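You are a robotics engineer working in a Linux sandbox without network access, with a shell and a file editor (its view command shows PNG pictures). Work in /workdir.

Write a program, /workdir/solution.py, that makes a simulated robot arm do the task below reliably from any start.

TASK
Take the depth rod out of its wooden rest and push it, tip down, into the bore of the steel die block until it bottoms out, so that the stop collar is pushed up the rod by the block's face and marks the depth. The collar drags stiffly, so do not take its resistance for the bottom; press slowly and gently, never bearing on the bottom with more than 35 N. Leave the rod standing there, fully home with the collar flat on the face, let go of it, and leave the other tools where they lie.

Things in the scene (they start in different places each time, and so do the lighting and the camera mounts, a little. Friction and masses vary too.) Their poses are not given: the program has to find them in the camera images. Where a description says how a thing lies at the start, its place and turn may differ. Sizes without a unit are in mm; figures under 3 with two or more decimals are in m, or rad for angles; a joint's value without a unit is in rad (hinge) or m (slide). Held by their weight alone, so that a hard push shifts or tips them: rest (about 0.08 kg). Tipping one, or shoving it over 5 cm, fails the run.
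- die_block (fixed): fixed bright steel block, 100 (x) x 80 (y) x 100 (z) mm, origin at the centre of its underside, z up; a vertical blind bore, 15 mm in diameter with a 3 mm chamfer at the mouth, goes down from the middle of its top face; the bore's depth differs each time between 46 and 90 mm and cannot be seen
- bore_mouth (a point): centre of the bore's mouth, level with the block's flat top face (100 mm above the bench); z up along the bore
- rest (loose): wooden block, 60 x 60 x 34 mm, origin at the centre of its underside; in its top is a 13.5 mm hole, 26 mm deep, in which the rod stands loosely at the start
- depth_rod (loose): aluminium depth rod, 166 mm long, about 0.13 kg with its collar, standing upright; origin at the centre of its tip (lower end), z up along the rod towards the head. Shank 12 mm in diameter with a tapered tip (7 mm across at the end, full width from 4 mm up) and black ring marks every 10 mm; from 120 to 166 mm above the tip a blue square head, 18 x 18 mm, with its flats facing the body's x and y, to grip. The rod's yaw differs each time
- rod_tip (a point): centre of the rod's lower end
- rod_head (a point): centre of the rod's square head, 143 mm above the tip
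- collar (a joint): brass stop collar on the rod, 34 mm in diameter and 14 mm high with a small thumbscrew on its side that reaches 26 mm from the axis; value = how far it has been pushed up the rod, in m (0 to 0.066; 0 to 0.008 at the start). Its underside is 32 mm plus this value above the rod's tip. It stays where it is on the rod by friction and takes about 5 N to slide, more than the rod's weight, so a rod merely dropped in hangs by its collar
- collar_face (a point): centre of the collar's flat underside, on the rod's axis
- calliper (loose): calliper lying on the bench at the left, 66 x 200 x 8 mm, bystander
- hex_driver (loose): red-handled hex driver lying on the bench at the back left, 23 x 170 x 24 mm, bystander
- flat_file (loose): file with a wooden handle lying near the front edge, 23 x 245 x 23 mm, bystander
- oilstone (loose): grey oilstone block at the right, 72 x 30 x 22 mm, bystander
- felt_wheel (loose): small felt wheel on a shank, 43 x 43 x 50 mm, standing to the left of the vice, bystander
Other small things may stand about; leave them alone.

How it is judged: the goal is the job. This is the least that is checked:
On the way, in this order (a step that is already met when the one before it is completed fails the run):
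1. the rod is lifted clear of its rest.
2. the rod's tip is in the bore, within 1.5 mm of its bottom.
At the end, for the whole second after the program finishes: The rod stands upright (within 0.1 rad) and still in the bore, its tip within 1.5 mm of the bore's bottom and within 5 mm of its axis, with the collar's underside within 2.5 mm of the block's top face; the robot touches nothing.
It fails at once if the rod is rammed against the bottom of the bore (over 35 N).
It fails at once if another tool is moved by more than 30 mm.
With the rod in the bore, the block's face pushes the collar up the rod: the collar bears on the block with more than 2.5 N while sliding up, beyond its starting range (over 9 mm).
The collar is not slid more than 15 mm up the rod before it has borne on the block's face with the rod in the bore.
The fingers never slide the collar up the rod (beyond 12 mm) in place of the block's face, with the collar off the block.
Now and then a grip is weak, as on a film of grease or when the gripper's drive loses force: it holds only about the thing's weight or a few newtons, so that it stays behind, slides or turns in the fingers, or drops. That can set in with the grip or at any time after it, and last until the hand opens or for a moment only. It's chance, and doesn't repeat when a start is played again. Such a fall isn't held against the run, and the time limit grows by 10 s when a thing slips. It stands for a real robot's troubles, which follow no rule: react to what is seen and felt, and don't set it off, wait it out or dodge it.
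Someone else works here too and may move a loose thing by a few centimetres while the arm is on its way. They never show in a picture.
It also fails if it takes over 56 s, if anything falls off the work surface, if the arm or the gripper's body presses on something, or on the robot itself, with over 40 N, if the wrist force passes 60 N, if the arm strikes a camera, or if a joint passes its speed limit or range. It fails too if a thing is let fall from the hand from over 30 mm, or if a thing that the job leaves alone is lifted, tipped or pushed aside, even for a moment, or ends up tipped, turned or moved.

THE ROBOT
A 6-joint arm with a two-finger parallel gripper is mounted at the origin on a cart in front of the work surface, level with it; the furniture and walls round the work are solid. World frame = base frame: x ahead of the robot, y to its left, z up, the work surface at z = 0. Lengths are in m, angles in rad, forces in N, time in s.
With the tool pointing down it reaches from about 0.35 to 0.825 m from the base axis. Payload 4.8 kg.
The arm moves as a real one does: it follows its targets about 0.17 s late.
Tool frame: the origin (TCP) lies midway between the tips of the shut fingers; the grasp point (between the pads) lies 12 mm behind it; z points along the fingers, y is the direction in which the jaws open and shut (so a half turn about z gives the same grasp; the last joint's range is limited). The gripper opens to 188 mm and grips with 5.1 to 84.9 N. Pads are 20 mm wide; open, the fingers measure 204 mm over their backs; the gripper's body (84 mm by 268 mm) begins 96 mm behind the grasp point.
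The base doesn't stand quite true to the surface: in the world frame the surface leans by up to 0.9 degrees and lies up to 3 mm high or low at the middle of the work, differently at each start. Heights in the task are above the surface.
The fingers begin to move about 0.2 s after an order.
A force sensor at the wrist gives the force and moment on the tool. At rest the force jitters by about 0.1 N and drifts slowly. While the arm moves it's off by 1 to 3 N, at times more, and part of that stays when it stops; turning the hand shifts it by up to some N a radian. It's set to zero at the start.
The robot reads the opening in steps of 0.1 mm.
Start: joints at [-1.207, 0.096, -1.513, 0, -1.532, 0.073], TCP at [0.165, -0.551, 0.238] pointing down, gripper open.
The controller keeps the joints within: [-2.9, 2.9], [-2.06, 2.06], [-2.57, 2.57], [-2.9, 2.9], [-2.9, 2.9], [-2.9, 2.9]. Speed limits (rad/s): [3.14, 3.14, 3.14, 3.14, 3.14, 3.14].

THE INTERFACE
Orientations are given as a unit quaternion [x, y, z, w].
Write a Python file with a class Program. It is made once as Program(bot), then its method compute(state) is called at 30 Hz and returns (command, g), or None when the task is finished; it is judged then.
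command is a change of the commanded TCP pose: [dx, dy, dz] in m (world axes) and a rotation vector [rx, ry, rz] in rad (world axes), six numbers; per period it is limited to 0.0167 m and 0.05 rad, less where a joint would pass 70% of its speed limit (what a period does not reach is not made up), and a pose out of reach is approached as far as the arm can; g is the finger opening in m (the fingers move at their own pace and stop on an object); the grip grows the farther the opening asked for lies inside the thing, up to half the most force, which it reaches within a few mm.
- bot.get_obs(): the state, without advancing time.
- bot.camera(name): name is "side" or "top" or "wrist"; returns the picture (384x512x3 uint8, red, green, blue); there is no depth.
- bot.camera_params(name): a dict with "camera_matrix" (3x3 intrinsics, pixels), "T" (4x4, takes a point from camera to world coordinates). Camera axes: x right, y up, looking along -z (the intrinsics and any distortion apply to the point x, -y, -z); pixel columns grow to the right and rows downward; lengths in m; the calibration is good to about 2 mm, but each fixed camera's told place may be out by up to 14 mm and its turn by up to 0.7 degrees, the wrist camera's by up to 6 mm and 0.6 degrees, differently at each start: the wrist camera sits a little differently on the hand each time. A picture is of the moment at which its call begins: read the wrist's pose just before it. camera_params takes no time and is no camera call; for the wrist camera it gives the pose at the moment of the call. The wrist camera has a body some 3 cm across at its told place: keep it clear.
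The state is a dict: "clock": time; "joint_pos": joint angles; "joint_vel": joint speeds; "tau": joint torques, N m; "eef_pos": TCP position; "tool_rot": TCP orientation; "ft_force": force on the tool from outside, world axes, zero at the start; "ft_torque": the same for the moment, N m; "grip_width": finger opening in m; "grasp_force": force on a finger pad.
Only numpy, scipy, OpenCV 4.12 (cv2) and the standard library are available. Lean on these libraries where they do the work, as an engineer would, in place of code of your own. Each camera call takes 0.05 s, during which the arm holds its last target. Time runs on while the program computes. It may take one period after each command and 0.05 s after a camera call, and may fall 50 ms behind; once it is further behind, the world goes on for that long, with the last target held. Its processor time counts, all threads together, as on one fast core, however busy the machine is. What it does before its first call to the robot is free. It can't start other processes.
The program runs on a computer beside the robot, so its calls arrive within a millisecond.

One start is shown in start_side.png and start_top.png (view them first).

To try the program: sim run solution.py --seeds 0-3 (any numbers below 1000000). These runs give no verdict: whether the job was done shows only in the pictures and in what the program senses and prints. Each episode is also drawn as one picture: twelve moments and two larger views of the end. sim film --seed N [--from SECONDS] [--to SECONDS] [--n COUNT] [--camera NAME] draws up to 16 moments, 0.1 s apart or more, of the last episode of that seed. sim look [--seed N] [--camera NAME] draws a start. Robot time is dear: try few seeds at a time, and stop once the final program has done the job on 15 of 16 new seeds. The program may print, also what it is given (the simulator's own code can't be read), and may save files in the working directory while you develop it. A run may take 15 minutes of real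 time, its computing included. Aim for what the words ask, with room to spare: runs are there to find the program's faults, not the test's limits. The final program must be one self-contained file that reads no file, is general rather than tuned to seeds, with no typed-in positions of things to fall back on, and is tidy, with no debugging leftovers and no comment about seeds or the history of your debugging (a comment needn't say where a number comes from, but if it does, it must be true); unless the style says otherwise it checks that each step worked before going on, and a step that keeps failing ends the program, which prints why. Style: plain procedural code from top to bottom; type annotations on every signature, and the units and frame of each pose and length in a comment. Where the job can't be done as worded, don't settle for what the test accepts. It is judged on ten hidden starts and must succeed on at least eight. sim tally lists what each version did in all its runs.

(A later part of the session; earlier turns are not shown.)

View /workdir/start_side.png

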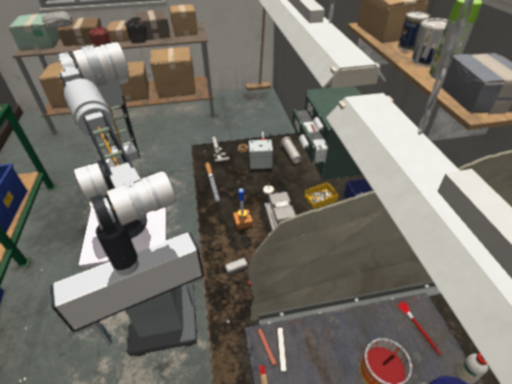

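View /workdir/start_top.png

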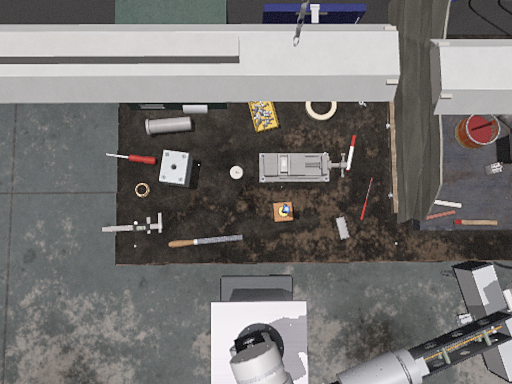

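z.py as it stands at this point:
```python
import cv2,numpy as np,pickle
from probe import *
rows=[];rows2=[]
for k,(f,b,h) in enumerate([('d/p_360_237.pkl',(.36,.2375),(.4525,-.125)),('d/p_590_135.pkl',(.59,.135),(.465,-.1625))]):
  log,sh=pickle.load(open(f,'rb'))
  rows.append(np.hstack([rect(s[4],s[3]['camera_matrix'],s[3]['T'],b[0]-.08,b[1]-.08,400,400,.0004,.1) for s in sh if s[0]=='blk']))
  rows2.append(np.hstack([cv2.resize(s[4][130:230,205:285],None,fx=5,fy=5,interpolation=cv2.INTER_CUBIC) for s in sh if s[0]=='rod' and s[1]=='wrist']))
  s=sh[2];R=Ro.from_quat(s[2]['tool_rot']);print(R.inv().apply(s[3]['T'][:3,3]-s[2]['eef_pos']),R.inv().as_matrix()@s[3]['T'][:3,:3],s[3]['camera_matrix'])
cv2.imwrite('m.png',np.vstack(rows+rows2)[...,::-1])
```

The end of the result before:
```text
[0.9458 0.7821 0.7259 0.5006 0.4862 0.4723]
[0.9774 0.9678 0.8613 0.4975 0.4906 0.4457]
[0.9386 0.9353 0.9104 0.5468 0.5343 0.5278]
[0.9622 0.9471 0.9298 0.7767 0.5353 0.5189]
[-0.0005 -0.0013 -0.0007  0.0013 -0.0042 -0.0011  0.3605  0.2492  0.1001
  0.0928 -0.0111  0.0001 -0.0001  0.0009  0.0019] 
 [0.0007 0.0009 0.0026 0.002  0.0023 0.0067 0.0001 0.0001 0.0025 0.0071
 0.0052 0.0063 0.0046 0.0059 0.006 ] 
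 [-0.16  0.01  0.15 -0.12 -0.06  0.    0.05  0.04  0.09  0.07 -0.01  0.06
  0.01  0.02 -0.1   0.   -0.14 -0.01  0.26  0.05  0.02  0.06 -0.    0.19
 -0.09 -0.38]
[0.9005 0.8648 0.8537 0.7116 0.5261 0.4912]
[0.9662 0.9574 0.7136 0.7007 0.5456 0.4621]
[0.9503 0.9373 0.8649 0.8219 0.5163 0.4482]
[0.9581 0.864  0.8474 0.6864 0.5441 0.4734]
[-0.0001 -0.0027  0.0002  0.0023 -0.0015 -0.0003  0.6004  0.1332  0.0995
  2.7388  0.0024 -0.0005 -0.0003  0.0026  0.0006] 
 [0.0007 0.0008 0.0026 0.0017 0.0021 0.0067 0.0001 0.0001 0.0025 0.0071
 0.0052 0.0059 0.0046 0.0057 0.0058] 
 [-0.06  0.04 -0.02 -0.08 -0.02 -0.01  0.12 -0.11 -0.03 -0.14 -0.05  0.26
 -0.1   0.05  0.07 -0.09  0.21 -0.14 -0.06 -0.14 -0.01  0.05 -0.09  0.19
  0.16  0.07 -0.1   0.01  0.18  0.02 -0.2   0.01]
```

```bash
cd /workdir; cat > z.py <<'E'
import numpy as np,pickle
np.set_printoptions(precision=2,suppress=True,linewidth=150)
log,sh=pickle.load(open('d/p_590_135.pkl','rb'))
for st,p in log:
    t=st['clock']
    if 4.3<t<5.6 or 15.5<t<16.2 or t>18.9: print(round(t,2),p*1e3,(st['eef_pos']-p)*1e3,st['ft_force'],np.abs(st['joint_vel']).max().round(3),st['grip_width'])
E
python z.py; python -c "import matplotlib; print(1)"
```

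```text
4.33 [557.61  57.91 262.59] [-19.16 -45.63   7.67] [ 0.95  0.43 -2.78] 0.477 0.18803199999999998
4.37 [560.99  65.95 262.32] [-18.75 -44.7    7.64] [ 0.48  1.09 -2.86] 0.464 0.18803199999999998
4.4 [564.24  73.68 262.06] [-18.29 -43.65   7.61] [ 0.3  -0.08 -1.42] 0.45 0.18803199999999998
4.43 [567.34  81.07 261.81] [-17.78 -42.36   7.52] [ 1.43 -1.31 -1.7 ] 0.433 0.18803199999999998
4.47 [570.28  88.08 261.58] [-17.2  -40.87   7.46] [ 0.24  0.65 -2.11] 0.419 0.18803199999999998
4.5 [573.06  94.68 261.36] [-16.58 -39.15   7.37] [ 0.89  0.37 -1.81] 0.404 0.18803199999999998
4.53 [575.66 100.86 261.15] [-15.9  -37.19   7.28] [ 1.66  0.82 -2.45] 0.391 0.18803199999999998
4.57 [578.06 106.59 260.95] [-15.19 -34.92   7.18] [ 0.53  2.41 -2.46] 0.377 0.18803199999999998
4.6 [580.27 111.84 260.78] [-14.43 -32.39   7.06] [ 0.86  0.44 -2.46] 0.364 0.18803199999999998
4.63 [582.27 116.6  260.62] [-13.6  -29.54   6.97] [ 2.18  0.52 -1.47] 0.35 0.18803199999999998
4.67 [584.05 120.84 260.48] [-12.66 -26.38   6.83] [ 1.67  1.27 -2.1 ] 0.336 0.18803199999999998
4.7 [585.61 124.55 260.35] [-11.64 -22.83   6.72] [ 1.27  0.61 -1.41] 0.304 0.18803199999999998
4.73 [586.94 127.72 260.24] [-10.26 -19.63   6.61] [ 1.41  2.1  -1.55] 0.257 0.18803199999999998
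4.77 [588.04 130.33 260.16] [ -8.32 -17.75   6.53] [ 1.87 -1.32 -0.73] 0.238 0.18803199999999998
4.8 [588.89 132.37 260.09] [ -6.36 -15.34   6.46] [ 1.68 -0.54 -0.3 ] 0.217 0.18803199999999998
4.83 [589.51 133.83 260.04] [ -4.4  -12.48   6.34] [ 1.73  1.47 -0.13] 0.196 0.18803199999999998
4.87 [589.88 134.71 260.01] [-3.1  -9.94  6.32] [ 1.24  2.26 -0.1 ] 0.162 0.18803199999999998
4.9 [590. 135. 260.] [-1.8  -7.59  6.23] [ 1.45  0.91 -1.6 ] 0.145 0.18803199999999998
4.93 [590. 135. 260.] [-0.53 -5.28  6.16] [ 0.92  1.21 -1.56] 0.116 0.18803199999999998
4.97 [590. 135. 260.] [ 0.35 -3.54  6.09] [ 0.36  1.26 -1.8 ] 0.089 0.18803199999999998
5.0 [590. 135. 260.] [ 0.9  -2.44  6.07] [ 1.09  1.04 -1.63] 0.062 0.18803199999999998
5.03 [590. 135. 260.] [ 1.08 -1.76  6.1 ] [ 0.69  0.76 -1.89] 0.044 0.18803199999999998
5.07 [590. 135. 260.] [ 1.19 -1.35  6.11] [ 0.65  0.96 -1.97] 0.032 0.18803199999999998
5.1 [590. 135. 260.] [ 1.24 -1.1   6.13] [ 0.79  0.79 -1.84] 0.018 0.18803199999999998
5.13 [590. 135. 260.] [ 1.25 -1.    6.18] [ 0.72  0.58 -1.69] 0.014 0.18803199999999998
5.17 [590. 135. 260.] [ 1.25 -0.95  6.2 ] [ 0.76  0.45 -1.88] 0.011 0.18803199999999998
5.2 [590. 135. 260.] [ 1.22 -0.94  6.22] [ 0.68  0.38 -1.77] 0.009 0.18803199999999998
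5.23 [590. 135. 260.] [ 1.19 -0.94  6.25] [ 0.79  0.24 -1.88] 0.006 0.18803199999999998
5.27 [590. 135. 260.] [ 1.15 -0.97  6.25] [ 0.79  0.25 -1.7 ] 0.006 0.18803199999999998
5.3 [590. 135. 260.] [ 1.11 -0.97  6.26] [ 0.7   0.37 -1.68] 0.007 0.18803199999999998
5.38 [590.  135.  259.9] [ 0.98 -0.98  6.34] [ 0.59  0.37 -1.68] 0.003 0.18803199999999998
5.42 [590.   135.   259.61] [ 0.96 -0.96  6.63] [ 0.72  0.49 -1.64] 0.003 0.18803199999999998
5.45 [590.   135.   259.11] [ 0.91 -0.96  7.11] [ 0.59  0.37 -1.9 ] 0.023 0.18803199999999998
5.48 [590.   135.   258.43] [ 0.88 -0.95  7.78] [ 0.84  0.27 -1.73] 0.054 0.18803199999999998
5.52 [590.   135.   257.55] [ 0.87 -0.93  8.64] [ 0.86  0.43 -1.88] 0.096 0.18803199999999998
5.55 [590.   135.   256.49] [ 0.87 -0.92  9.7 ] [ 0.7   0.32 -1.73] 0.146 0.18803199999999998
5.58 [590.   135.   255.24] [ 0.86 -0.9  10.96] [ 0.98  0.69 -1.38] 0.199 0.18803199999999998
15.53 [ 465.   -162.5   217.32] [ 0.6  -1.12 33.44] [ 0.25 -0.46 -1.15] 0.289 0.173056
15.57 [ 465.   -162.5   213.35] [ 0.55 -1.09 32.14] [-0.21 -0.48 -1.3 ] 0.3 0.16567199999999999
15.6 [ 465.   -162.5   210.85] [ 0.48 -1.04 29.32] [ 0.5   1.11 -1.37] 0.299 0.15787199999999998
15.63 [ 465.  -162.5  210. ] [ 0.36 -1.02 25.07] [-0.11 -0.43 -1.96] 0.277 0.149968
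15.67 [ 465.  -162.5  210. ] [ 0.26 -0.99 20.58] [ 0.45 -0.29 -3.  ] 0.238 0.14196
15.7 [ 465.  -162.5  210. ] [ 0.17 -0.95 16.89] [-0.33 -0.19 -2.2 ] 0.189 0.133952
15.73 [ 465.  -162.5  210. ] [ 0.11 -1.1  14.2 ] [ 0.01 -0.29 -2.69] 0.135 0.125944
15.77 [ 465.  -162.5  210. ] [ 0.22 -1.3  12.26] [-0.08 -0.02 -2.09] 0.107 0.11783199999999999
15.8 [ 465.  -162.5  210. ] [ 0.33 -1.37 10.78] [-0.21  0.43 -1.85] 0.071 0.10982399999999999
15.83 [ 465.  -162.5  210. ] [ 0.42 -1.42  9.71] [-0.44  0.46 -1.81] 0.051 0.101712
15.87 [ 465.  -162.5  210. ] [ 0.53 -1.47  8.96] [ 0.28 -0.18 -1.36] 0.034 0.093704
15.9 [ 465.  -162.5  210. ] [ 0.62 -1.53  8.43] [ 0.06 -0.12 -1.27] 0.022 0.085592
15.93 [ 465.  -162.5  210. ] [ 0.68 -1.54  7.99] [ 0.28  0.28 -1.48] 0.017 0.07748
15.97 [ 465.  -162.5  210. ] [ 0.73 -1.58  7.69] [-0.04  0.38 -1.71] 0.01 0.069576
16.0 [ 465.  -162.5  210. ] [ 0.75 -1.58  7.41] [-0.02  0.04 -1.53] 0.011 0.064792
16.03 [ 465.  -162.5  210. ] [ 0.76 -1.6   7.19] [-0.03  0.12 -1.55] 0.007 0.0624
16.12 [ 465.   -162.5   209.98] [ 0.77 -1.57  6.82] [ 0.25  0.3  -1.55] 0.007 0.060424
16.15 [ 465.   -162.5   209.92] [ 0.76 -1.59  6.77] [-0.09  0.22 -1.3 ] 0.003 0.060216
16.18 [ 465.   -162.5   209.83] [ 0.76 -1.59  6.78] [-0.23  0.36 -1.47] 0.003 0.060112
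18.93 [ 465.  -162.5  210. ] [-0.53 -0.88  2.06] [ 0.86  0.36 -1.1 ] 0.525 0.060008
18.97 [ 465.  -162.5  210. ] [-0.53 -0.9   2.25] [ 0.98 -0.13 -1.16] 0.423 0.060008
19.0 [ 465.  -162.5  210. ] [-0.54 -0.89  2.36] [ 0.8   0.31 -1.08] 0.321 0.060008
19.03 [ 465.  -162.5  210. ] [-0.53 -0.88  2.49] [ 0.83  0.32 -1.54] 0.237 0.060008
19.07 [ 465.  -162.5  210. ] [-0.56 -0.84  2.68] [ 0.66  0.21 -1.86] 0.168 0.060008
19.1 [ 465.  -162.5  210. ] [-0.47 -0.86  3.07] [ 0.92  0.2  -1.88] 0.117 0.060008
19.13 [ 465.  -162.5  210. ] [-0.29 -0.91  3.52] [ 0.71  0.34 -2.04] 0.079 0.060008
19.17 [ 465.  -162.5  210. ] [-0.12 -0.95  3.91] [ 1.01  0.25 -1.63] 0.056 0.060008
19.2 [ 465.  -162.5  210. ] [ 0.05 -0.97  4.29] [ 0.8   0.1  -1.59] 0.037 0.060008
19.23 [ 465.  -162.5  210. ] [ 0.18 -0.99  4.59] [ 0.6   0.55 -1.52] 0.026 0.060008
19.27 [ 465.  -162.5  210. ] [ 0.31 -1.03  4.89] [ 0.75  0.1  -1.76] 0.018 0.060008
19.3 [ 465.  -162.5  210. ] [ 0.42 -1.03  5.13] [ 1.09  0.1  -1.66] 0.014 0.060008
19.33 [ 465.  -162.5  210. ] [ 0.51 -1.06  5.33] [ 0.88  0.03 -1.47] 0.01 0.060008
19.47 [ 465.  -162.5  210. ] [ 0.71 -1.09  5.81] [ 0.67  0.3  -1.61] 0.005 0.060008
19.5 [ 465.  -162.5  210. ] [ 0.74 -1.09  5.89] [ 0.76  0.28 -1.48] 0.005 0.060008
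19.53 [ 465.  -162.5  210. ] [ 0.77 -1.1   5.96] [ 0.72  0.36 -1.45] 0.004 0.060008
19.57 [ 465.  -162.5  210. ] [ 0.8  -1.1   6.03] [ 0.73  0.39 -1.49] 0.002 0.060008
19.6 [ 465.  -162.5  210. ] [ 0.81 -1.1   6.06] [ 0.71  0.36 -1.48] 0.002 0.060008
19.63 [ 465.  -162.5  210. ] [ 0.82 -1.11  6.08] [ 0.84  0.33 -1.43] 0.002 0.060008
19.67 [ 465.  -162.5  210. ] [ 0.82 -1.12  6.12] [ 0.84  0.41 -1.43] 0.002 0.057199999999999994
19.7 [ 465.  -162.5  210. ] [ 0.83 -1.12  6.15] [ 0.75  0.22 -1.61] 0.004 0.051792
19.73 [ 465.  -162.5  210. ] [ 0.84 -1.13  6.17] [ 0.75  0.41 -1.5 ] 0.002 0.045031999999999996
19.77 [ 465.  -162.5  210. ] [ 0.83 -1.13  6.18] [ 0.66  0.57 -1.48] 0.002 0.037648
19.8 [ 465.  -162.5  210. ] [ 0.84 -1.12  6.18] [ 0.72  0.53 -1.51] 0.004 0.029848
19.83 [ 465.  -162.5  210. ] [ 0.86 -1.11  6.2 ] [ 0.73  0.42 -1.41] 0.002 0.023919999999999997
19.87 [ 465.  -162.5  210. ] [ 0.84 -1.12  6.22] [ 0.76  0.45 -1.51] 0.002 0.020904
19.9 [ 465.  -162.5  210. ] [ 0.85 -1.09  6.2 ] [ 0.72  0.55 -1.48] 0.002 0.019448
19.93 [ 465.  -162.5  210. ] [ 0.85 -1.11  6.22] [ 0.7   0.53 -1.46] 0.001 0.01872
19.97 [ 465.  -162.5  210. ] [ 0.85 -1.13  6.25] [ 0.7   0.55 -1.48] 0.002 0.018303999999999997
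20.0 [ 465.  -162.5  210. ] [ 0.84 -1.11  6.23] [ 0.71  0.55 -1.51] 0.001 0.018199999999999997
20.03 [ 465.  -162.5  210. ] [ 0.85 -1.12  6.23] [ 0.82  0.48 -1.49] 0.002 0.018095999999999998
20.07 [ 465.  -162.5  210. ] [ 0.85 -1.12  6.23] [ 0.75  0.5  -1.47] 0.002 0.017991999999999998
20.1 [ 465.  -162.5  210. ] [ 0.86 -1.11  6.25] [ 0.75  0.59 -1.63] 0.002 0.017991999999999998
20.13 [ 465.  -162.5  210. ] [ 0.84 -1.12  6.23] [ 0.76  0.53 -1.53] 0.003 0.017991999999999998
20.17 [ 465.  -162.5  210. ] [ 0.85 -1.13  6.25] [ 0.82  0.54 -1.54] 0.002 0.017991999999999998
20.2 [ 465.  -162.5  210. ] [ 0.84 -1.12  6.23] [ 0.79  0.52 -1.44] 0.003 0.017991999999999998
20.23 [ 465.  -162.5  210. ] [ 0.85 -1.14  6.25] [ 0.82  0.51 -1.44] 0.002 0.017991999999999998
20.27 [ 465.  -162.5  210. ] [ 0.84 -1.12  6.23] [ 0.89  0.51 -1.54] 0.001 0.017991999999999998
20.3 [ 465.  -162.5  210. ] [ 0.85 -1.14  6.25] [ 0.73  0.5  -1.51] 0.002 0.017991999999999998
20.33 [ 465.  -162.5  210. ] [ 0.85 -1.12  6.25] [ 0.72  0.54 -1.44] 0.002 0.017991999999999998
20.37 [ 465.  -162.5  210. ] [ 0.86 -1.12  6.25] [ 0.76  0.5  -1.56] 0.001 0.017991999999999998
20.4 [ 465.  -162.5  210. ] [ 0.84 -1.13  6.24] [ 0.77  0.52 -1.51] 0.003 0.017991999999999998
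20.43 [ 465.  -162.5  210. ] [ 0.86 -1.12  6.26] [ 0.76  0.61 -1.55] 0.001 0.017991999999999998
Traceback (most recent call last):
  File "<string>", line 1, in <module>
    import matplotlib; print(1)
    ^^^^^^^^^^^^^^^^^
ModuleNotFoundError: No module named 'matplotlib'
```

```bash
cd /workdir; cat > solution.py <<'E'
"""Take the depth rod from its rest and push it home in the die block's bore.

Lengths are in m, angles in rad, forces in N and times in s. A "pose" is a 4x4
matrix that takes points from a body's frame to the frame named beside it.
Rod frame: origin at the tip, z towards the head, x and y normal to its flats.
Bore frame: origin at the centre of the mouth, z up along the bore.
Functions that move the arm are generators; they yield one command per period.
"""
from dataclasses import dataclass, field
from itertools import product
from typing import Any, Callable, Generator, Optional

import cv2
import numpy as np
from scipy.optimize import least_squares
from scipy.spatial.transform import Rotation

Array = np.ndarray
Command = tuple[Array, float]
Steps = Generator[Command, None, Any]

PERIOD = 1 / 30  # s
UP = np.array([0.0, 0.0, 1.0])  # world

# Die block
FACE_HEIGHT = 0.100  # m above the bench
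FACE_SIZE = (0.100, 0.080)  # m, bore frame x and y
SCREWS = np.array([[x, y, 0.0] for x, y in product((-0.037, 0.037), (-0.027, 0.027))])  # m, bore frame
BORE_DEPTHS = (0.046, 0.090)  # m, least and greatest

# Rod, all in m in the rod frame
ROD_LENGTH = 0.166
HEAD_CORNERS = np.array(list(product((-0.009, 0.009), (-0.009, 0.009), (0.120, ROD_LENGTH))))
COLLAR_RADIUS = 0.017
COLLAR_THICKNESS = 0.014
COLLAR_TOP_AT_START = 0.050  # middle of its range
GRIP_HEIGHT = 0.127  # where the finger tips go

# Rest
REST_FLOOR = 0.008  # m, bottom of its hole above the bench
REST_HOLE_DEPTH = 0.026  # m

# Hand
PAD_CENTRE = np.array([0.0, 0.0, -0.012])  # m, tool frame
WIDE_OPEN = 0.188  # m
OPEN = 0.070  # m

# Pushing
PRESS_FORCE = 20.0  # N at which the feed comes to a stop
BOTTOM_FORCE = 15.0  # N, well above the collar's drag
SLIP_LIMIT = 0.004  # m along the rod

BENCH_AREA = ((0.26, -0.42), (0.74, 0.52))  # m, world x and y: corners of the area searched
ATTEMPTS = 6


class TaskError(Exception):
    """A step cannot be completed; the message says why."""


@dataclass
class Arm:
    bot: Any
    state: dict = field(default_factory=dict)
    target: Array = field(default_factory=lambda: np.eye(4))  # commanded tool pose, world
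    opening: float = WIDE_OPEN  # m, commanded
    camera_fix: Array = field(default_factory=lambda: np.eye(4))  # true wrist camera pose in the told one's frame


@dataclass
class View:
    image: Array  # RGB
    intrinsics: Array  # 3x3, pixels
    camera: Array  # camera pose, world
    tool: Array  # tool pose, world


@dataclass
class Rod:
    pose: Array  # in the world, or in the tool frame when the rod is held
    collar_top: float  # m above the tip


# ---------------------------------------------------------------- geometry

def make_pose(position: Array, rotation: Rotation = Rotation.identity()) -> Array:
    """Pose from a position (m) and a rotation, in their common frame."""
    pose = np.eye(4)
    pose[:3, :3] = rotation.as_matrix()
    pose[:3, 3] = position
    return pose


def rotation_of(pose: Array) -> Rotation:
    return Rotation.from_matrix(pose[:3, :3])


def apply(pose: Array, points: Array) -> Array:
    """Points (m) of a body's frame in the frame its pose is given in."""
    return points @ pose[:3, :3].T + pose[:3, 3]


def unit(vector: Array) -> Array:
    return vector / np.linalg.norm(vector)


def swing(start: Array, end: Array) -> Rotation:
    """Smallest rotation that turns one direction into another."""
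    return Rotation.align_vectors([unit(end)], [unit(start)])[0]


def azimuth(vector: Array) -> float:
    """Angle (rad) of a world vector about z."""
    return float(np.arctan2(vector[1], vector[0]))


def pointing_down(yaw: float) -> Rotation:
    """World orientation of the tool with its x, the camera's side, at the given azimuth (rad)."""
    return Rotation.from_euler("xz", [np.pi, yaw])


def project(view: View, points: Array) -> Array:
    """Pixels of world points (m)."""
    rays = (apply(np.linalg.inv(view.camera), points) * [1, -1, -1]) @ view.intrinsics.T
    return rays[..., :2] / rays[..., 2:]


def sight_line(view: View, pixel: Array) -> Array:
    """World direction from the camera through a pixel."""
    return unit(view.camera[:3, :3] @ (np.linalg.solve(view.intrinsics, [*pixel, 1.0]) * [1, -1, -1]))


def on_plane(view: View, pixel: Array, point: Array, normal: Array = UP) -> Array:
    """World point (m) seen at a pixel, given a plane that it lies in (world)."""
    eye, line = view.camera[:3, 3], sight_line(view, pixel)
    return eye + line * ((point - eye) @ normal) / (line @ normal)


def along_axis(view: View, pixel: Array, point: Array, axis: Array) -> float:
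    """How far (m) from a point along an axis (both world) the thing seen at a pixel lies."""
    lines = np.column_stack([axis, -sight_line(view, pixel)])
    return float(np.linalg.lstsq(lines, view.camera[:3, 3] - point, rcond=None)[0][0])


def triangulate(views: list[View], pixels: list[Array], guess: Array) -> tuple[Array, float]:
    """World point (m) seen at these pixels, and the largest error left, in pixels."""
    fit = least_squares(lambda p: np.ravel([project(v, p) - u for v, u in zip(views, pixels)]), guess, method="lm")
    return fit.x, float(np.abs(fit.fun).max())


# ---------------------------------------------------------------- motion

def tool_pose(state: dict) -> Array:
    """Measured tool pose, world."""
    return make_pose(state["eef_pos"], Rotation.from_quat(state["tool_rot"]))


def command(arm: Arm, pose: Array) -> Command:
    """Order that takes the commanded tool pose to the given one (world)."""
    shift = pose[:3, 3] - arm.target[:3, 3]
    turn = (rotation_of(pose) * rotation_of(arm.target).inv()).as_rotvec()
    arm.target = pose.copy()
    return np.r_[shift, turn], arm.opening


def hold(arm: Arm, seconds: float) -> Steps:
    for _ in range(round(seconds / PERIOD)):
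        yield np.zeros(6), arm.opening


def move(arm: Arm, goal: Array, speed: float = 0.4, keep_going: Callable[[], bool] = lambda: True) -> Steps:
    """Move straight to a tool pose (world) at a top speed in m/s. Returns False if it was cut short."""
    start, start_rotation = arm.target[:3, 3].copy(), rotation_of(arm.target)
    shift = goal[:3, 3] - start
    turn = (rotation_of(goal) * start_rotation.inv()).as_rotvec()
    seconds = max(np.pi / 2 * max(np.linalg.norm(shift) / speed, np.linalg.norm(turn) / 1.35), 0.2)
    for phase in np.linspace(0, np.pi, int(seconds / PERIOD) + 2)[1:]:
        if not keep_going():
            return False
        share = (1 - np.cos(phase)) / 2
        yield command(arm, make_pose(start + share * shift, Rotation.from_rotvec(share * turn) * start_rotation))
    return True


def settle(arm: Arm) -> Steps:
    """Wait until the arm is still, and count further moves from where it really is."""
    yield from hold(arm, 0.25)
    for _ in range(30):
        if np.abs(arm.state["joint_vel"]).max() < 0.01:
            break
        yield from hold(arm, PERIOD)
    arm.target = tool_pose(arm.state)


def go_to(arm: Arm, goal: Array, speed: float = 0.4) -> Steps:
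    """Move to a tool pose (world) and stop there."""
    yield from move(arm, goal, speed)
    yield from settle(arm)


def shifted(pose: Array, shift: Array) -> Array:
    """A world pose moved by a world vector (m)."""
    return make_pose(shift) @ pose


def set_fingers(arm: Arm, opening: float) -> Steps:
    """Order an opening (m) and wait until the fingers have stopped."""
    arm.opening = opening
    yield from hold(arm, 0.3)
    for _ in range(45):
        width = arm.state["grip_width"]
        yield from hold(arm, 2 * PERIOD)
        if abs(arm.state["grip_width"] - width) < 0.0003:
            break


def holds_head(arm: Arm) -> bool:
    """Whether the fingers stand as far apart as the head is wide."""
    return 0.016 < arm.state["grip_width"] < 0.0205


# ---------------------------------------------------------------- pictures

def look(arm: Arm, name: str = "wrist") -> View:
    tool, params = tool_pose(arm.bot.get_obs()), arm.bot.camera_params(name)
    camera = np.array(params["T"]) @ (arm.camera_fix if name == "wrist" else np.eye(4))
    return View(arm.bot.camera(name), np.array(params["camera_matrix"]), camera, tool)


def plan_view(view: View, centre: Array, half_size: Array, step: float) -> tuple[Array, Array]:
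    """Resample a picture on the level plane round a world point; all in m.

    Returns the float RGB picture and the world point of each of its pixels.
    """
    xs, ys = (np.arange(-half, half + step / 2, step) for half in np.broadcast_to(half_size, 2))
    points = centre + np.stack(np.meshgrid(xs, ys, [0.0]), axis=-1)[:, :, 0]
    picture = cv2.remap(view.image, project(view, points).astype(np.float32), None, cv2.INTER_LINEAR)
    return picture.astype(np.float32), points


def match(picture: Array, template: Array) -> Array:
    """Normalised correlation with the template centred on each pixel."""
    margin = template.shape[0] // 2
    score = cv2.matchTemplate(picture, template.astype(np.float32), cv2.TM_CCOEFF_NORMED)
    return np.pad(score, margin, constant_values=-1.0)


def best_match(score: Array, points: Array) -> tuple[Array, float]:
    """World point (m) of the highest score, interpolated between pixels, and that score."""
    row, col = np.unravel_index(score.argmax(), score.shape)
    point = points[row, col].copy()
    for line, index, step in ((score[row], col, points[0, 1] - points[0, 0]),
                              (score[:, col], row, points[1, 0] - points[0, 0])):
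        if 0 < index < len(line) - 1:
            before, peak, after = line[index - 1:index + 2]
            point += step * 0.5 * (after - before) / max(2 * peak - before - after, 1e-6)
    return point, float(score[row, col])


def template_grid(half_size: float, step: float) -> tuple[Array, Array]:
    """x and y (m) of the pixels of a square template, from its centre."""
    count = round(half_size / step)
    return np.meshgrid(*[np.arange(-count, count + 1) * step] * 2)


def blue_mask(image: Array) -> Array:
    red, _, blue = cv2.split(image.astype(np.float32))
    return ((blue - red > 30) & (blue - red > 0.62 * blue)).astype(np.uint8)


def yellowness(image: Array) -> Array:
    """About 0.15 on brass, and 0 on wood, steel and the bench."""
    red, green, blue = cv2.split(image.astype(np.float32))
    return np.clip(np.minimum(2 * green - red - blue, red - blue) / (red + green + blue + 30), 0, 0.15)


def bench_plan(view: View, height: float, step: float) -> tuple[Array, Array]:
    """Plan view of the whole search area at a world height; both in m."""
    low, high = np.array(BENCH_AREA)
    return plan_view(view, np.r_[(low + high) / 2, height], (high - low) / 2 + 0.05, step)


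# ---------------------------------------------------------------- finding the bore

def spot_block(top: View) -> tuple[Array, float]:
    """Rough centre (m, world) and yaw (rad) of the block's face: a bright rectangle with a dark middle."""
    step = 0.003  # m
    picture, points = bench_plan(top, FACE_HEIGHT, step)
    brightness = picture.min(axis=2)
    x, y = template_grid(0.069, step)
    found = []
    for yaw in np.linspace(0, np.pi, 24, endpoint=False):
        along, across = x * np.cos(yaw) + y * np.sin(yaw), y * np.cos(yaw) - x * np.sin(yaw)
        face = (abs(along) < FACE_SIZE[0] / 2) & (abs(across) < FACE_SIZE[1] / 2) & (np.hypot(x, y) > 0.008)
        found.append((*best_match(match(brightness, face), points), yaw))
    centre, score, yaw = max(found, key=lambda candidate: candidate[1])
    if score < 0.55:
        raise TaskError("the die block is not to be seen from above")
    return centre, yaw


def find_screws(view: View, centre: Array, yaw: float) -> list[tuple[int, Array]]:
    """Index and pixel of each screw seen on the face, given its rough centre (m, world) and yaw (rad)."""
    step = 0.0006  # m
    picture, points = plan_view(view, centre, 0.09, step)
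    radius = np.hypot(*template_grid(0.0075, step))
    screw = 1.0 - (radius < 0.0024) - 0.7 * ((radius > 0.005) & (radius < 0.0063))
    score = match(picture.mean(axis=2), cv2.GaussianBlur(screw, (0, 0), 1.0))
    spots = []
    for _ in range(8):
        spot, quality = best_match(score, points)
        if quality < 0.62:
            break
        spots.append(spot)
        score[np.linalg.norm(points - spot, axis=2) < 0.008] = -1.0
    # Lay the pattern on each spot in turn and keep the placing that explains the most of them.
    best = []
    for spot, anchor, turn in product(spots, range(len(SCREWS)), np.linspace(-0.15, 0.15, 7)):
        pattern = Rotation.from_euler("z", yaw + turn).apply(SCREWS - SCREWS[anchor]) + spot
        if np.linalg.norm(pattern.mean(axis=0) - centre) < 0.04:
            pairs = np.argwhere(np.linalg.norm(pattern[:, None] - np.array(spots), axis=2) < 0.005)
            best = max(best, list(pairs), key=len)
    return [(index, project(view, spots[spot])) for index, spot in best] if len(best) >= 2 else []


def fit_bore(sightings: list[tuple[View, int, Array]], centre: Array, yaw: float) -> tuple[Array, Array, float]:
    """Fit the bore's pose (world) and the wrist camera's mounting error together to the screws seen.

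    Returns both poses and the median error in pixels.
    """
    def poses(x: Array) -> tuple[Array, Array]:
        return (make_pose(centre + x[:3], Rotation.from_euler("zyx", [yaw + x[3], x[4], x[5]])),
                make_pose(x[6:9], Rotation.from_rotvec(x[9:])))

    def pixel_errors(x: Array) -> Array:
        bore, fix = poses(x)
        screws = apply(bore, SCREWS)
        return np.ravel([project(View(v.image, v.intrinsics, v.camera @ fix, v.tool), screws[index]) - pixel
                         for v, index, pixel in sightings])

    spread = np.r_[0.1, 0.1, 0.003, 1.0, 0.008, 0.008, [0.004] * 3, [0.007] * 3]  # m and rad, as ordered in poses()
    fit = least_squares(lambda x: np.r_[pixel_errors(x) / 0.25, x / spread], np.zeros(12), x_scale=0.01, loss="soft_l1")
    return *poses(fit.x), float(np.median(np.abs(pixel_errors(fit.x))))


def survey_bore(arm: Arm, top: View) -> Steps:
    """Look at the block from several sides, calibrate the wrist camera and return the bore's pose (world)."""
    centre, yaw = spot_block(top)
    bearing = azimuth(centre)
    outward = Rotation.from_euler("z", bearing).apply([1.0, 0.0, 0.0])
    stations = []  # tool poses, world; they keep the wrist on the robot's side, clear of the lamp
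    for turn, lean in ((-1.2, 0.0), (0.0, 0.3), (1.2, 0.0), (0.6, 0.2), (-0.6, 0.2)):
        rotation = Rotation.from_rotvec(lean * np.cross(outward, UP)) * pointing_down(bearing + turn)
        stations.append(make_pose(centre - 0.02 * outward - rotation.apply([0.0, 0.0, 0.065]), rotation))
    yield from move(arm, shifted(stations[0], 0.09 * UP - 0.03 * outward), speed=0.48)
    sightings = []
    for count, station in enumerate(stations, start=1):
        yield from go_to(arm, station)
        view = look(arm)
        sightings += [(view, index, pixel) for index, pixel in find_screws(view, centre, yaw)]
        if count >= 3 and len(sightings) >= 9:
            bore, fix, error = fit_bore(sightings, centre, yaw)
            if error < 0.5:
                arm.camera_fix = fix
                return bore
    raise TaskError("the screws on the block's face could not be made out")


def bench_height(bore: Array, point: Array) -> float:
    """World height (m) of the bench under a world point, taken from the block's face."""
    normal = bore[:3, 2]
    return float(bore[2, 3] - FACE_HEIGHT - (point - bore[:3, 3])[:2] @ normal[:2] / normal[2])


# ---------------------------------------------------------------- finding the rod

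def spot_head(top: View, height: float) -> Array:
    """Rough place (m, world) of the rod's head if it is at this world height: blue, with brass close by."""
    picture, points = bench_plan(top, height, 0.003)
    blue = cv2.GaussianBlur(np.clip(picture[..., 2] - picture[..., :2].max(axis=2) - 15, 0, 60), (0, 0), 2.0)
    brass = cv2.dilate(cv2.GaussianBlur(yellowness(picture), (0, 0), 1.5), np.ones((21, 21), np.uint8))
    head, score = best_match(blue * (brass + 0.01), points)
    if score < 0.03:
        raise TaskError("the rod is not to be seen from above")
    return head


def find_head(view: View, expected: Array, reach: float) -> Optional[tuple[Array, Array]]:
    """Pixel of the grey disc on top of the head, and the head's outline in pixels.

    The disc is sought within reach (m) of the expected world point.
    """
    distance = np.linalg.norm(expected - view.camera[:3, 3])
    scale = view.intrinsics[0, 0] / distance  # pixels per m
    contours, tree = cv2.findContours(blue_mask(view.image), cv2.RETR_CCOMP, cv2.CHAIN_APPROX_NONE)
    found = []
    for contour, (_, _, _, parent) in zip(contours, tree[0] if contours else []):
        moments = cv2.moments(contour)
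        if parent >= 0 and 0.004 < np.sqrt(moments["m00"] / np.pi) / scale < 0.011:
            disc = np.array([moments["m10"], moments["m01"]]) / moments["m00"]
            miss = np.linalg.norm(disc - project(view, expected)) / scale
            if miss < reach:
                found.append((miss, disc, cv2.convexHull(contours[parent]).astype(np.float32)))
    return min(found, key=lambda candidate: candidate[0])[1:] if found else None


def find_collar(view: View, expected: Array) -> Optional[Array]:
    """Pixel of the centre of the collar's top, sought round the expected world point (m)."""
    step = 0.0006  # m
    picture, points = plan_view(view, expected, 0.04, step)
    beyond_rim = np.hypot(*template_grid(COLLAR_RADIUS + 0.005, step)) - COLLAR_RADIUS
    rim = -beyond_rim * np.exp(-0.5 * (beyond_rim / 0.0016) ** 2)
    centre, score = best_match(match(yellowness(picture), rim), points)
    return project(view, centre) if score > 0.2 else None


def rod_pose(head: Array, axis: Array, yaw: float) -> Array:
    """Rod pose from the top of its head (m), its direction and its turn about that (rad); all world."""
    return make_pose(head - ROD_LENGTH * axis, swing(UP, axis) * Rotation.from_euler("z", yaw))


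def fit_yaw(view: View, outline: Array, head: Array, axis: Array) -> float:
    """Turn (rad) of the square head that best fills its outline (pixels); head (m) and axis in the world."""
    def overlap(yaw: float) -> float:
        model = cv2.convexHull(project(view, apply(rod_pose(head, axis, yaw), HEAD_CORNERS)).astype(np.float32))
        shared = cv2.intersectConvexConvex(model, outline)[0]
        return shared / (cv2.contourArea(model) + cv2.contourArea(outline) - shared)

    return float(max(np.linspace(0, np.pi / 2, 60, endpoint=False), key=overlap))


def grip_pose(rod: Rod, near: Array) -> Array:
    """Tool pose (world) for gripping the standing rod by two flats, turned least from the given tool pose."""
    grips = [rod.pose @ make_pose(GRIP_HEIGHT * UP, pointing_down(k * np.pi / 2)) for k in range(4)]
    return max(grips, key=lambda grip: grip[:3, 0] @ near[:3, 0])


def locate_standing_rod(arm: Arm, head: Array, bore: Array, collar_top: float) -> Steps:
    """Measure the rod from two sides and stop above it. Returns it (world), or None.

    head is the rough world position of its top, collar_top the expected height of the collar on it, both in m.
    """
    bearing, normal = azimuth(head), bore[:3, 2]
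    facing = make_pose(head + 0.06 * UP, pointing_down(bearing))
    yield from go_to(arm, facing @ make_pose(np.array([-0.06, -0.09, 0.0])))
    first = look(arm)
    first_head = find_head(first, head, reach=0.09)
    if first_head is None:
        return None
    head = on_plane(first, first_head[0], head)
    rough = Rod(rod_pose(head, normal, fit_yaw(first, first_head[1], head, normal)), collar_top)
    yield from go_to(arm, shifted(grip_pose(rough, facing), 0.065 * UP))
    second = look(arm)
    second_head = find_head(second, head, reach=0.06)
    if second_head is None:
        return None
    views = [first, second]
    top, error = triangulate(views, [first_head[0], second_head[0]], head)
    if error > 2.0 or abs(top[2] - head[2]) > 0.01:
        return None
    axis, collar = normal, top - (ROD_LENGTH - collar_top) * normal
    pixels = [find_collar(view, collar) for view in views]
    if all(pixel is not None for pixel in pixels):
        collar, error = triangulate(views, pixels, collar)
        if error < 1.5:
            axis, collar_top = unit(top - collar), ROD_LENGTH - np.linalg.norm(top - collar)
    return Rod(rod_pose(top, axis, fit_yaw(second, second_head[1], top, axis)), collar_top)


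def slide_in_hand(view: View, held: Rod) -> Optional[float]:
    """How far (m) the rod has slid towards the wrist from its held pose (tool frame); None if not seen."""
    pose = view.tool @ held.pose
    head = apply(pose, ROD_LENGTH * UP)
    seen = find_head(view, head, reach=0.03)
    return None if seen is None else along_axis(view, seen[0], head, pose[:3, 2])


def measure_in_hand(view: View, held: Rod) -> Optional[Rod]:
    """The held rod (tool frame), corrected for any sliding and swinging between the pads; None if not seen."""
    pose = view.tool @ held.pose
    head, axis, jaws = apply(pose, ROD_LENGTH * UP), pose[:3, 2], view.tool[:3, 1]
    seen = find_head(view, head, reach=0.03)
    if seen is None:
        return None
    pivot = head + axis * ((apply(view.tool, PAD_CENTRE) - head) @ axis)
    for _ in range(3):
        head = pivot + axis * along_axis(view, seen[0], pivot, axis)
        collar = head - (ROD_LENGTH - held.collar_top) * axis
        pixel = find_collar(view, collar)
        if pixel is None:
            break
        axis = pivot - on_plane(view, pixel, collar, axis)
        axis = unit(axis - jaws * (axis @ jaws))
    head = pivot + axis * along_axis(view, seen[0], pivot, axis)
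    pose = make_pose(head - ROD_LENGTH * axis, swing(pose[:3, 2], axis) * rotation_of(pose))
    return Rod(np.linalg.inv(view.tool) @ pose, held.collar_top)


# ---------------------------------------------------------------- handling the rod

def grasp(arm: Arm, rod: Rod) -> Steps:
    """Grip the standing rod (world) from above. Returns it in the tool frame, or None with the fingers open."""
    goal, head = grip_pose(rod, arm.target), apply(rod.pose, ROD_LENGTH * UP)
    unloaded = arm.state["ft_force"].copy()

    def still_there() -> bool:
        view = look(arm)
        seen = find_head(view, head, reach=0.02)
        return seen is not None and np.linalg.norm(on_plane(view, seen[0], head) - head) < 0.003

    def touches_nothing() -> bool:
        return np.linalg.norm(arm.state["ft_force"] - unloaded) < 6.0

    if arm.target[2, 3] > head[2]:
        yield from move(arm, shifted(goal, 0.05 * rod.pose[:3, 2]), speed=0.1)
        if not still_there():
            return None
    if not (yield from move(arm, goal, 0.09, touches_nothing)):
        return None
    yield from settle(arm)
    if not still_there():
        return None
    yield from move(arm, goal)
    yield from set_fingers(arm, 0.0)
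    if holds_head(arm):
        # The pads centre the head and square it to the tool; only its lean between them is left as it was.
        pose = np.linalg.inv(tool_pose(arm.state)) @ rod.pose
        top, axis = apply(pose, ROD_LENGTH * UP) * [1, 0, 1], unit(pose[:3, 2] * [1, 0, 1])
        held = Rod(make_pose(top - ROD_LENGTH * axis, swing(-UP, axis) * pointing_down(0.0)), rod.collar_top)
        held = measure_in_hand(look(arm), held)
        if held is not None:
            return held
    yield from set_fingers(arm, OPEN)
    return None


def slip_watch(arm: Arm, held: Rod, interval: float) -> Callable[[], float]:
    """Returns a function giving the rod's latest slide (m) in the hand; it looks once per interval (s)."""
    slide, due = 0.0, 0.0

    def latest() -> float:
        nonlocal slide, due
        if arm.state["clock"] >= due:
            due = arm.state["clock"] + interval
            seen = slide_in_hand(look(arm), held)
            slide = slide if seen is None else seen
        return slide

    return latest


def lift(arm: Arm, held: Rod, normal: Array) -> Steps:
    """Draw the rod out of the rest along its normal (world). If it stays behind, set it back and return False."""
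    start = arm.target.copy()
    slide = slip_watch(arm, held, interval=0.15)
    yield from move(arm, shifted(start, (REST_HOLE_DEPTH + 0.008) * normal), 0.07, lambda: abs(slide()) < SLIP_LIMIT)
    if abs(slide()) < SLIP_LIMIT:
        return True
    yield from settle(arm)
    yield from go_to(arm, shifted(start, max(-slide(), 0.0) * normal), speed=0.05)
    return False


def over_bore(arm: Arm, held: Rod, bore: Array, height: float, yaw: float) -> Array:
    """Tool pose (world) at a yaw (rad) that holds the rod in line with the bore, its tip at a height (m) over the mouth."""
    rotation = pointing_down(yaw)
    rotation = swing(rotation.apply(held.pose[:3, 2]), bore[:3, 2]) * rotation
    return make_pose(apply(bore, height * UP) - rotation.apply(held.pose[:3, 3]), rotation)


def carry(arm: Arm, held: Rod, bore: Array) -> Steps:
    """Bring the tip just above the mouth. Returns the rod as it is held now (tool frame), or None if it is lost."""
    yaw = azimuth(arm.target[:3, 0]) - azimuth(arm.target[:3, 3]) + azimuth(bore[:3, 3])
    above = over_bore(arm, held, bore, 0.035, yaw)
    raised = shifted(arm.target, (above[2, 3] - arm.target[2, 3]) * UP)
    for goal in (raised, above):
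        if not (yield from move(arm, goal, 0.35, lambda: holds_head(arm))):
            return None
    yield from settle(arm)
    held = measure_in_hand(look(arm), held)
    if held is None or not holds_head(arm):
        return None
    yield from go_to(arm, over_bore(arm, held, bore, 0.006, yaw), speed=0.1)
    return held


def tip_depth(arm: Arm, held: Rod, bore: Array) -> float:
    """Depth (m) of the held rod's tip below the mouth."""
    return float(-(np.linalg.inv(bore) @ tool_pose(arm.state) @ held.pose)[2, 3])


def push(arm: Arm, held: Rod, bore: Array) -> Steps:
    """Feed the rod down the bore, yielding sideways, until it stands firm. Returns "firm", "slipped" or "stuck"."""
    normal = bore[:3, 2]
    unloaded = arm.state["ft_force"].copy()
    slide = slip_watch(arm, held, interval=0.3)
    give = np.zeros(3)  # m, world: how far the walls have led the rod off the bore's measured axis
    clock = firm_since = arm.state["clock"]
    firm_depth, deadline = tip_depth(arm, held, bore), clock + 25.0
    while arm.state["clock"] < deadline:
        if slide() > SLIP_LIMIT or not holds_head(arm):
            return "slipped"
        elapsed, clock = np.clip(arm.state["clock"] - clock, PERIOD, 0.1), arm.state["clock"]
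        force = arm.state["ft_force"] - unloaded
        thrust = force @ normal
        side = force - thrust * normal
        depth = tip_depth(arm, held, bore)
        if thrust < BOTTOM_FORCE or depth > firm_depth + 0.0004:
            firm_since, firm_depth = clock, depth
        elif clock > firm_since + 0.7:
            return "firm"
        give += 0.0006 * elapsed * side * max(0.0, 1 - 1.5 / (np.linalg.norm(side) + 1e-9))
        error = bore[:3, 3] + give - apply(tool_pose(arm.state), held.pose[:3, 3])
        error -= normal * (error @ normal)
        top_speed = np.interp(depth, [0.004, 0.008, 0.030, 0.040], [0.010, 0.020, 0.020, 0.006])  # m/s
        feed = top_speed * np.clip((PRESS_FORCE - thrust) / (PRESS_FORCE - 8.0), -1.0, 1.0)
        yield command(arm, shifted(arm.target, elapsed * (1.5 * error - feed * normal)))
    return "stuck"


def let_go(arm: Arm) -> Steps:
    """Take the load off the rod and open the fingers."""
    yield from move(arm, tool_pose(arm.state))
    yield from set_fingers(arm, OPEN)


def rise(arm: Arm, height: float) -> Steps:
    """Raise the TCP straight up to a world height (m), if it is below that."""
    yield from move(arm, shifted(arm.target, max(height - arm.target[2, 3], 0.0) * UP), speed=0.25)


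# ---------------------------------------------------------------- the job

def run(arm: Arm) -> Steps:
    arm.target = tool_pose(arm.state)
    top = look(arm, "top")
    head = spot_head(top, REST_FLOOR + ROD_LENGTH)
    # Swing in on a short radius, clear of the partition, facing outward.
    bearing = azimuth(arm.target[:3, 3]) + 0.55
    yield from move(arm, make_pose(np.array([0.42 * np.cos(bearing), 0.42 * np.sin(bearing), 0.28]), pointing_down(bearing)))
    bore = yield from survey_bore(arm, top)
    head[2] = bench_height(bore, head) + REST_FLOOR + ROD_LENGTH
    arm.opening = OPEN
    yield from rise(arm, 0.225)
    for _ in range(ATTEMPTS):
        rod = yield from locate_standing_rod(arm, head, bore, COLLAR_TOP_AT_START)
        if rod is None:
            print("no rod"); continue
        held = yield from grasp(arm, rod)
        if held is not None and (yield from lift(arm, held, bore[:3, 2])):
            break
        yield from let_go(arm)
        yield from rise(arm, 0.225)
    held = yield from carry(arm, held, bore)
    if held is None:
        raise TaskError("lost")
    outcome = yield from push(arm, held, bore)
    print(outcome, tip_depth(arm, held, bore))
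    yield from let_go(arm)
    yield from rise(arm, arm.target[2, 3] + 0.06)
    yield from settle(arm)
    look(arm); look(arm, "side")


class Program:
    def __init__(self, bot: Any) -> None:
        cv2.setNumThreads(1)
        self.arm = Arm(bot)
        self.steps = run(self.arm)

    def compute(self, state: dict) -> Optional[Command]:
        self.arm.state = state
        try:
            return next(self.steps, None)
        except TaskError as error:
            print(f"Stopped: {error}")
            return None
E
cat > hooks.py <<'E'

# ======== development hooks
import pickle, inspect, functools, time, traceback
np.set_printoptions(precision=4,suppress=True,linewidth=160)
_L=dict(log=[],views=[],ev=[]); _A=[None]
def _f(r):
    if isinstance(r,Rod): return f"Rod(tip={r.pose[:3,3]} ax={r.pose[:3,2]} c={r.collar_top:.4f})"
    if isinstance(r,np.ndarray) and r.shape==(4,4): return f"P({r[:3,3]} z={r[:3,2]})"
    if isinstance(r,tuple): return '('+', '.join(map(_f,r))+')'
    if isinstance(r,float): return f"{r:.4f}"
    return str(r)
def _wrap(n):
    f=globals().get(n)
    if f is None: return
    def say(r):
        s=f"{_A[0].state['clock']:.2f} {n}: {_f(r)}"; _L['ev'].append((_A[0].state['clock'],n,s))
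        if n not in _QUIET: print(s)
    if inspect.isgeneratorfunction(f):
        def g(*a,**k):
            r=yield from f(*a,**k); say(r); return r
    else:
        def g(*a,**k):
            r=f(*a,**k); say(r); return r
    globals()[n]=g
_QUIET=set('slide_in_hand find_collar triangulate spot_block spot_head fit_bore measure_in_hand find_screws'.split())
for _n in 'spot_block spot_head fit_bore survey_bore locate_standing_rod locate_lying_rod pick_up_lying search grasp lift carry push measure_in_hand triangulate slide_in_hand find_collar find_screws stand_in_bore check_seated'.split(): _wrap(_n)
_look=look
def look(arm,name='wrist'):
    v=_look(arm,name); _L['views'].append((arm.state['clock'],name,v.image,v.intrinsics,v.camera,v.tool)); return v
_P=Program
class Program(_P):
    def compute(self,state):
        _A[0]=self.arm
        if not _L['log']: self.tag='%04d'%(abs(state['joint_pos'][:3].sum())*1e6%10000)
        _L['log'].append((dict(state),self.arm.target.copy(),self.arm.opening))
        try: r=_P.compute(self,state)
        except Exception: traceback.print_exc(); print(traceback.format_exc()); r=None
        if r is not None and 'tamper' in globals(): r=tamper(self.arm,r)
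        if r is None or (state['clock']>55 and not hasattr(self,'sv')):
            self.sv=1; print('tag',self.tag); pickle.dump(_L,open(f'd/r_{self.tag}.pkl','wb'))
        return r
E
cat solution.py hooks.py > dbg.py; sim run dbg.py --seeds 0-1
```

```text
seed 0: ran (28.45 s)
  peaks (forces smoothed over 0.04 s; joint_speed as a share of its limit): {'wrist_N': 16.94, 'joint_speed': 0.43}
  printed:
    7.45 survey_bore: P([0.473 0.187 0.105] z=[ 0.0006 -0.0069  1.    ])
    11.32 locate_standing_rod: Rod(tip=[0.4585 0.0628 0.0118] ax=[ 0.0806 -0.037   0.9961] c=0.0479)
    13.70 grasp: Rod(tip=[ 0.0009 -0.      0.1239] ax=[ 0.0016 -0.     -1.    ] c=0.0479)
    14.92 lift: True
    17.07 carry: Rod(tip=[ 0.0039 -0.      0.1298] ax=[-0.0195 -0.     -0.9998] c=0.0479)
    25.30 push: firm
    firm 0.06309446318475372
    tag 5202
seed 1: ran (30.17 s)
  peaks (forces smoothed over 0.04 s; joint_speed as a share of its limit): {'wrist_N': 21.31, 'joint_speed': 0.42}
  printed:
    8.08 survey_bore: P([0.5309 0.3579 0.1002] z=[0.0101 0.0016 0.9999])
    11.37 locate_standing_rod: None
    no rod
    12.97 locate_standing_rod: Rod(tip=[ 0.4709 -0.2047  0.0096] ax=[0.0132 0.0031 0.9999] c=0.0476)
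    15.32 grasp: Rod(tip=[0.0002 0.     0.1253] ax=[-0.0009 -0.     -1.    ] c=0.0476)
    16.53 lift: True
    20.65 carry: Rod(tip=[ 0.001  -0.      0.1257] ax=[-0.0066  0.     -1.    ] c=0.0476)
    27.07 push: firm
    firm 0.05243183031373469
    tag 2740
seed 0 drawn, picture: /workdir/pics/film_5_0.png
seed 1 drawn, picture: /workdir/pics/film_5_1.png
2 run
```

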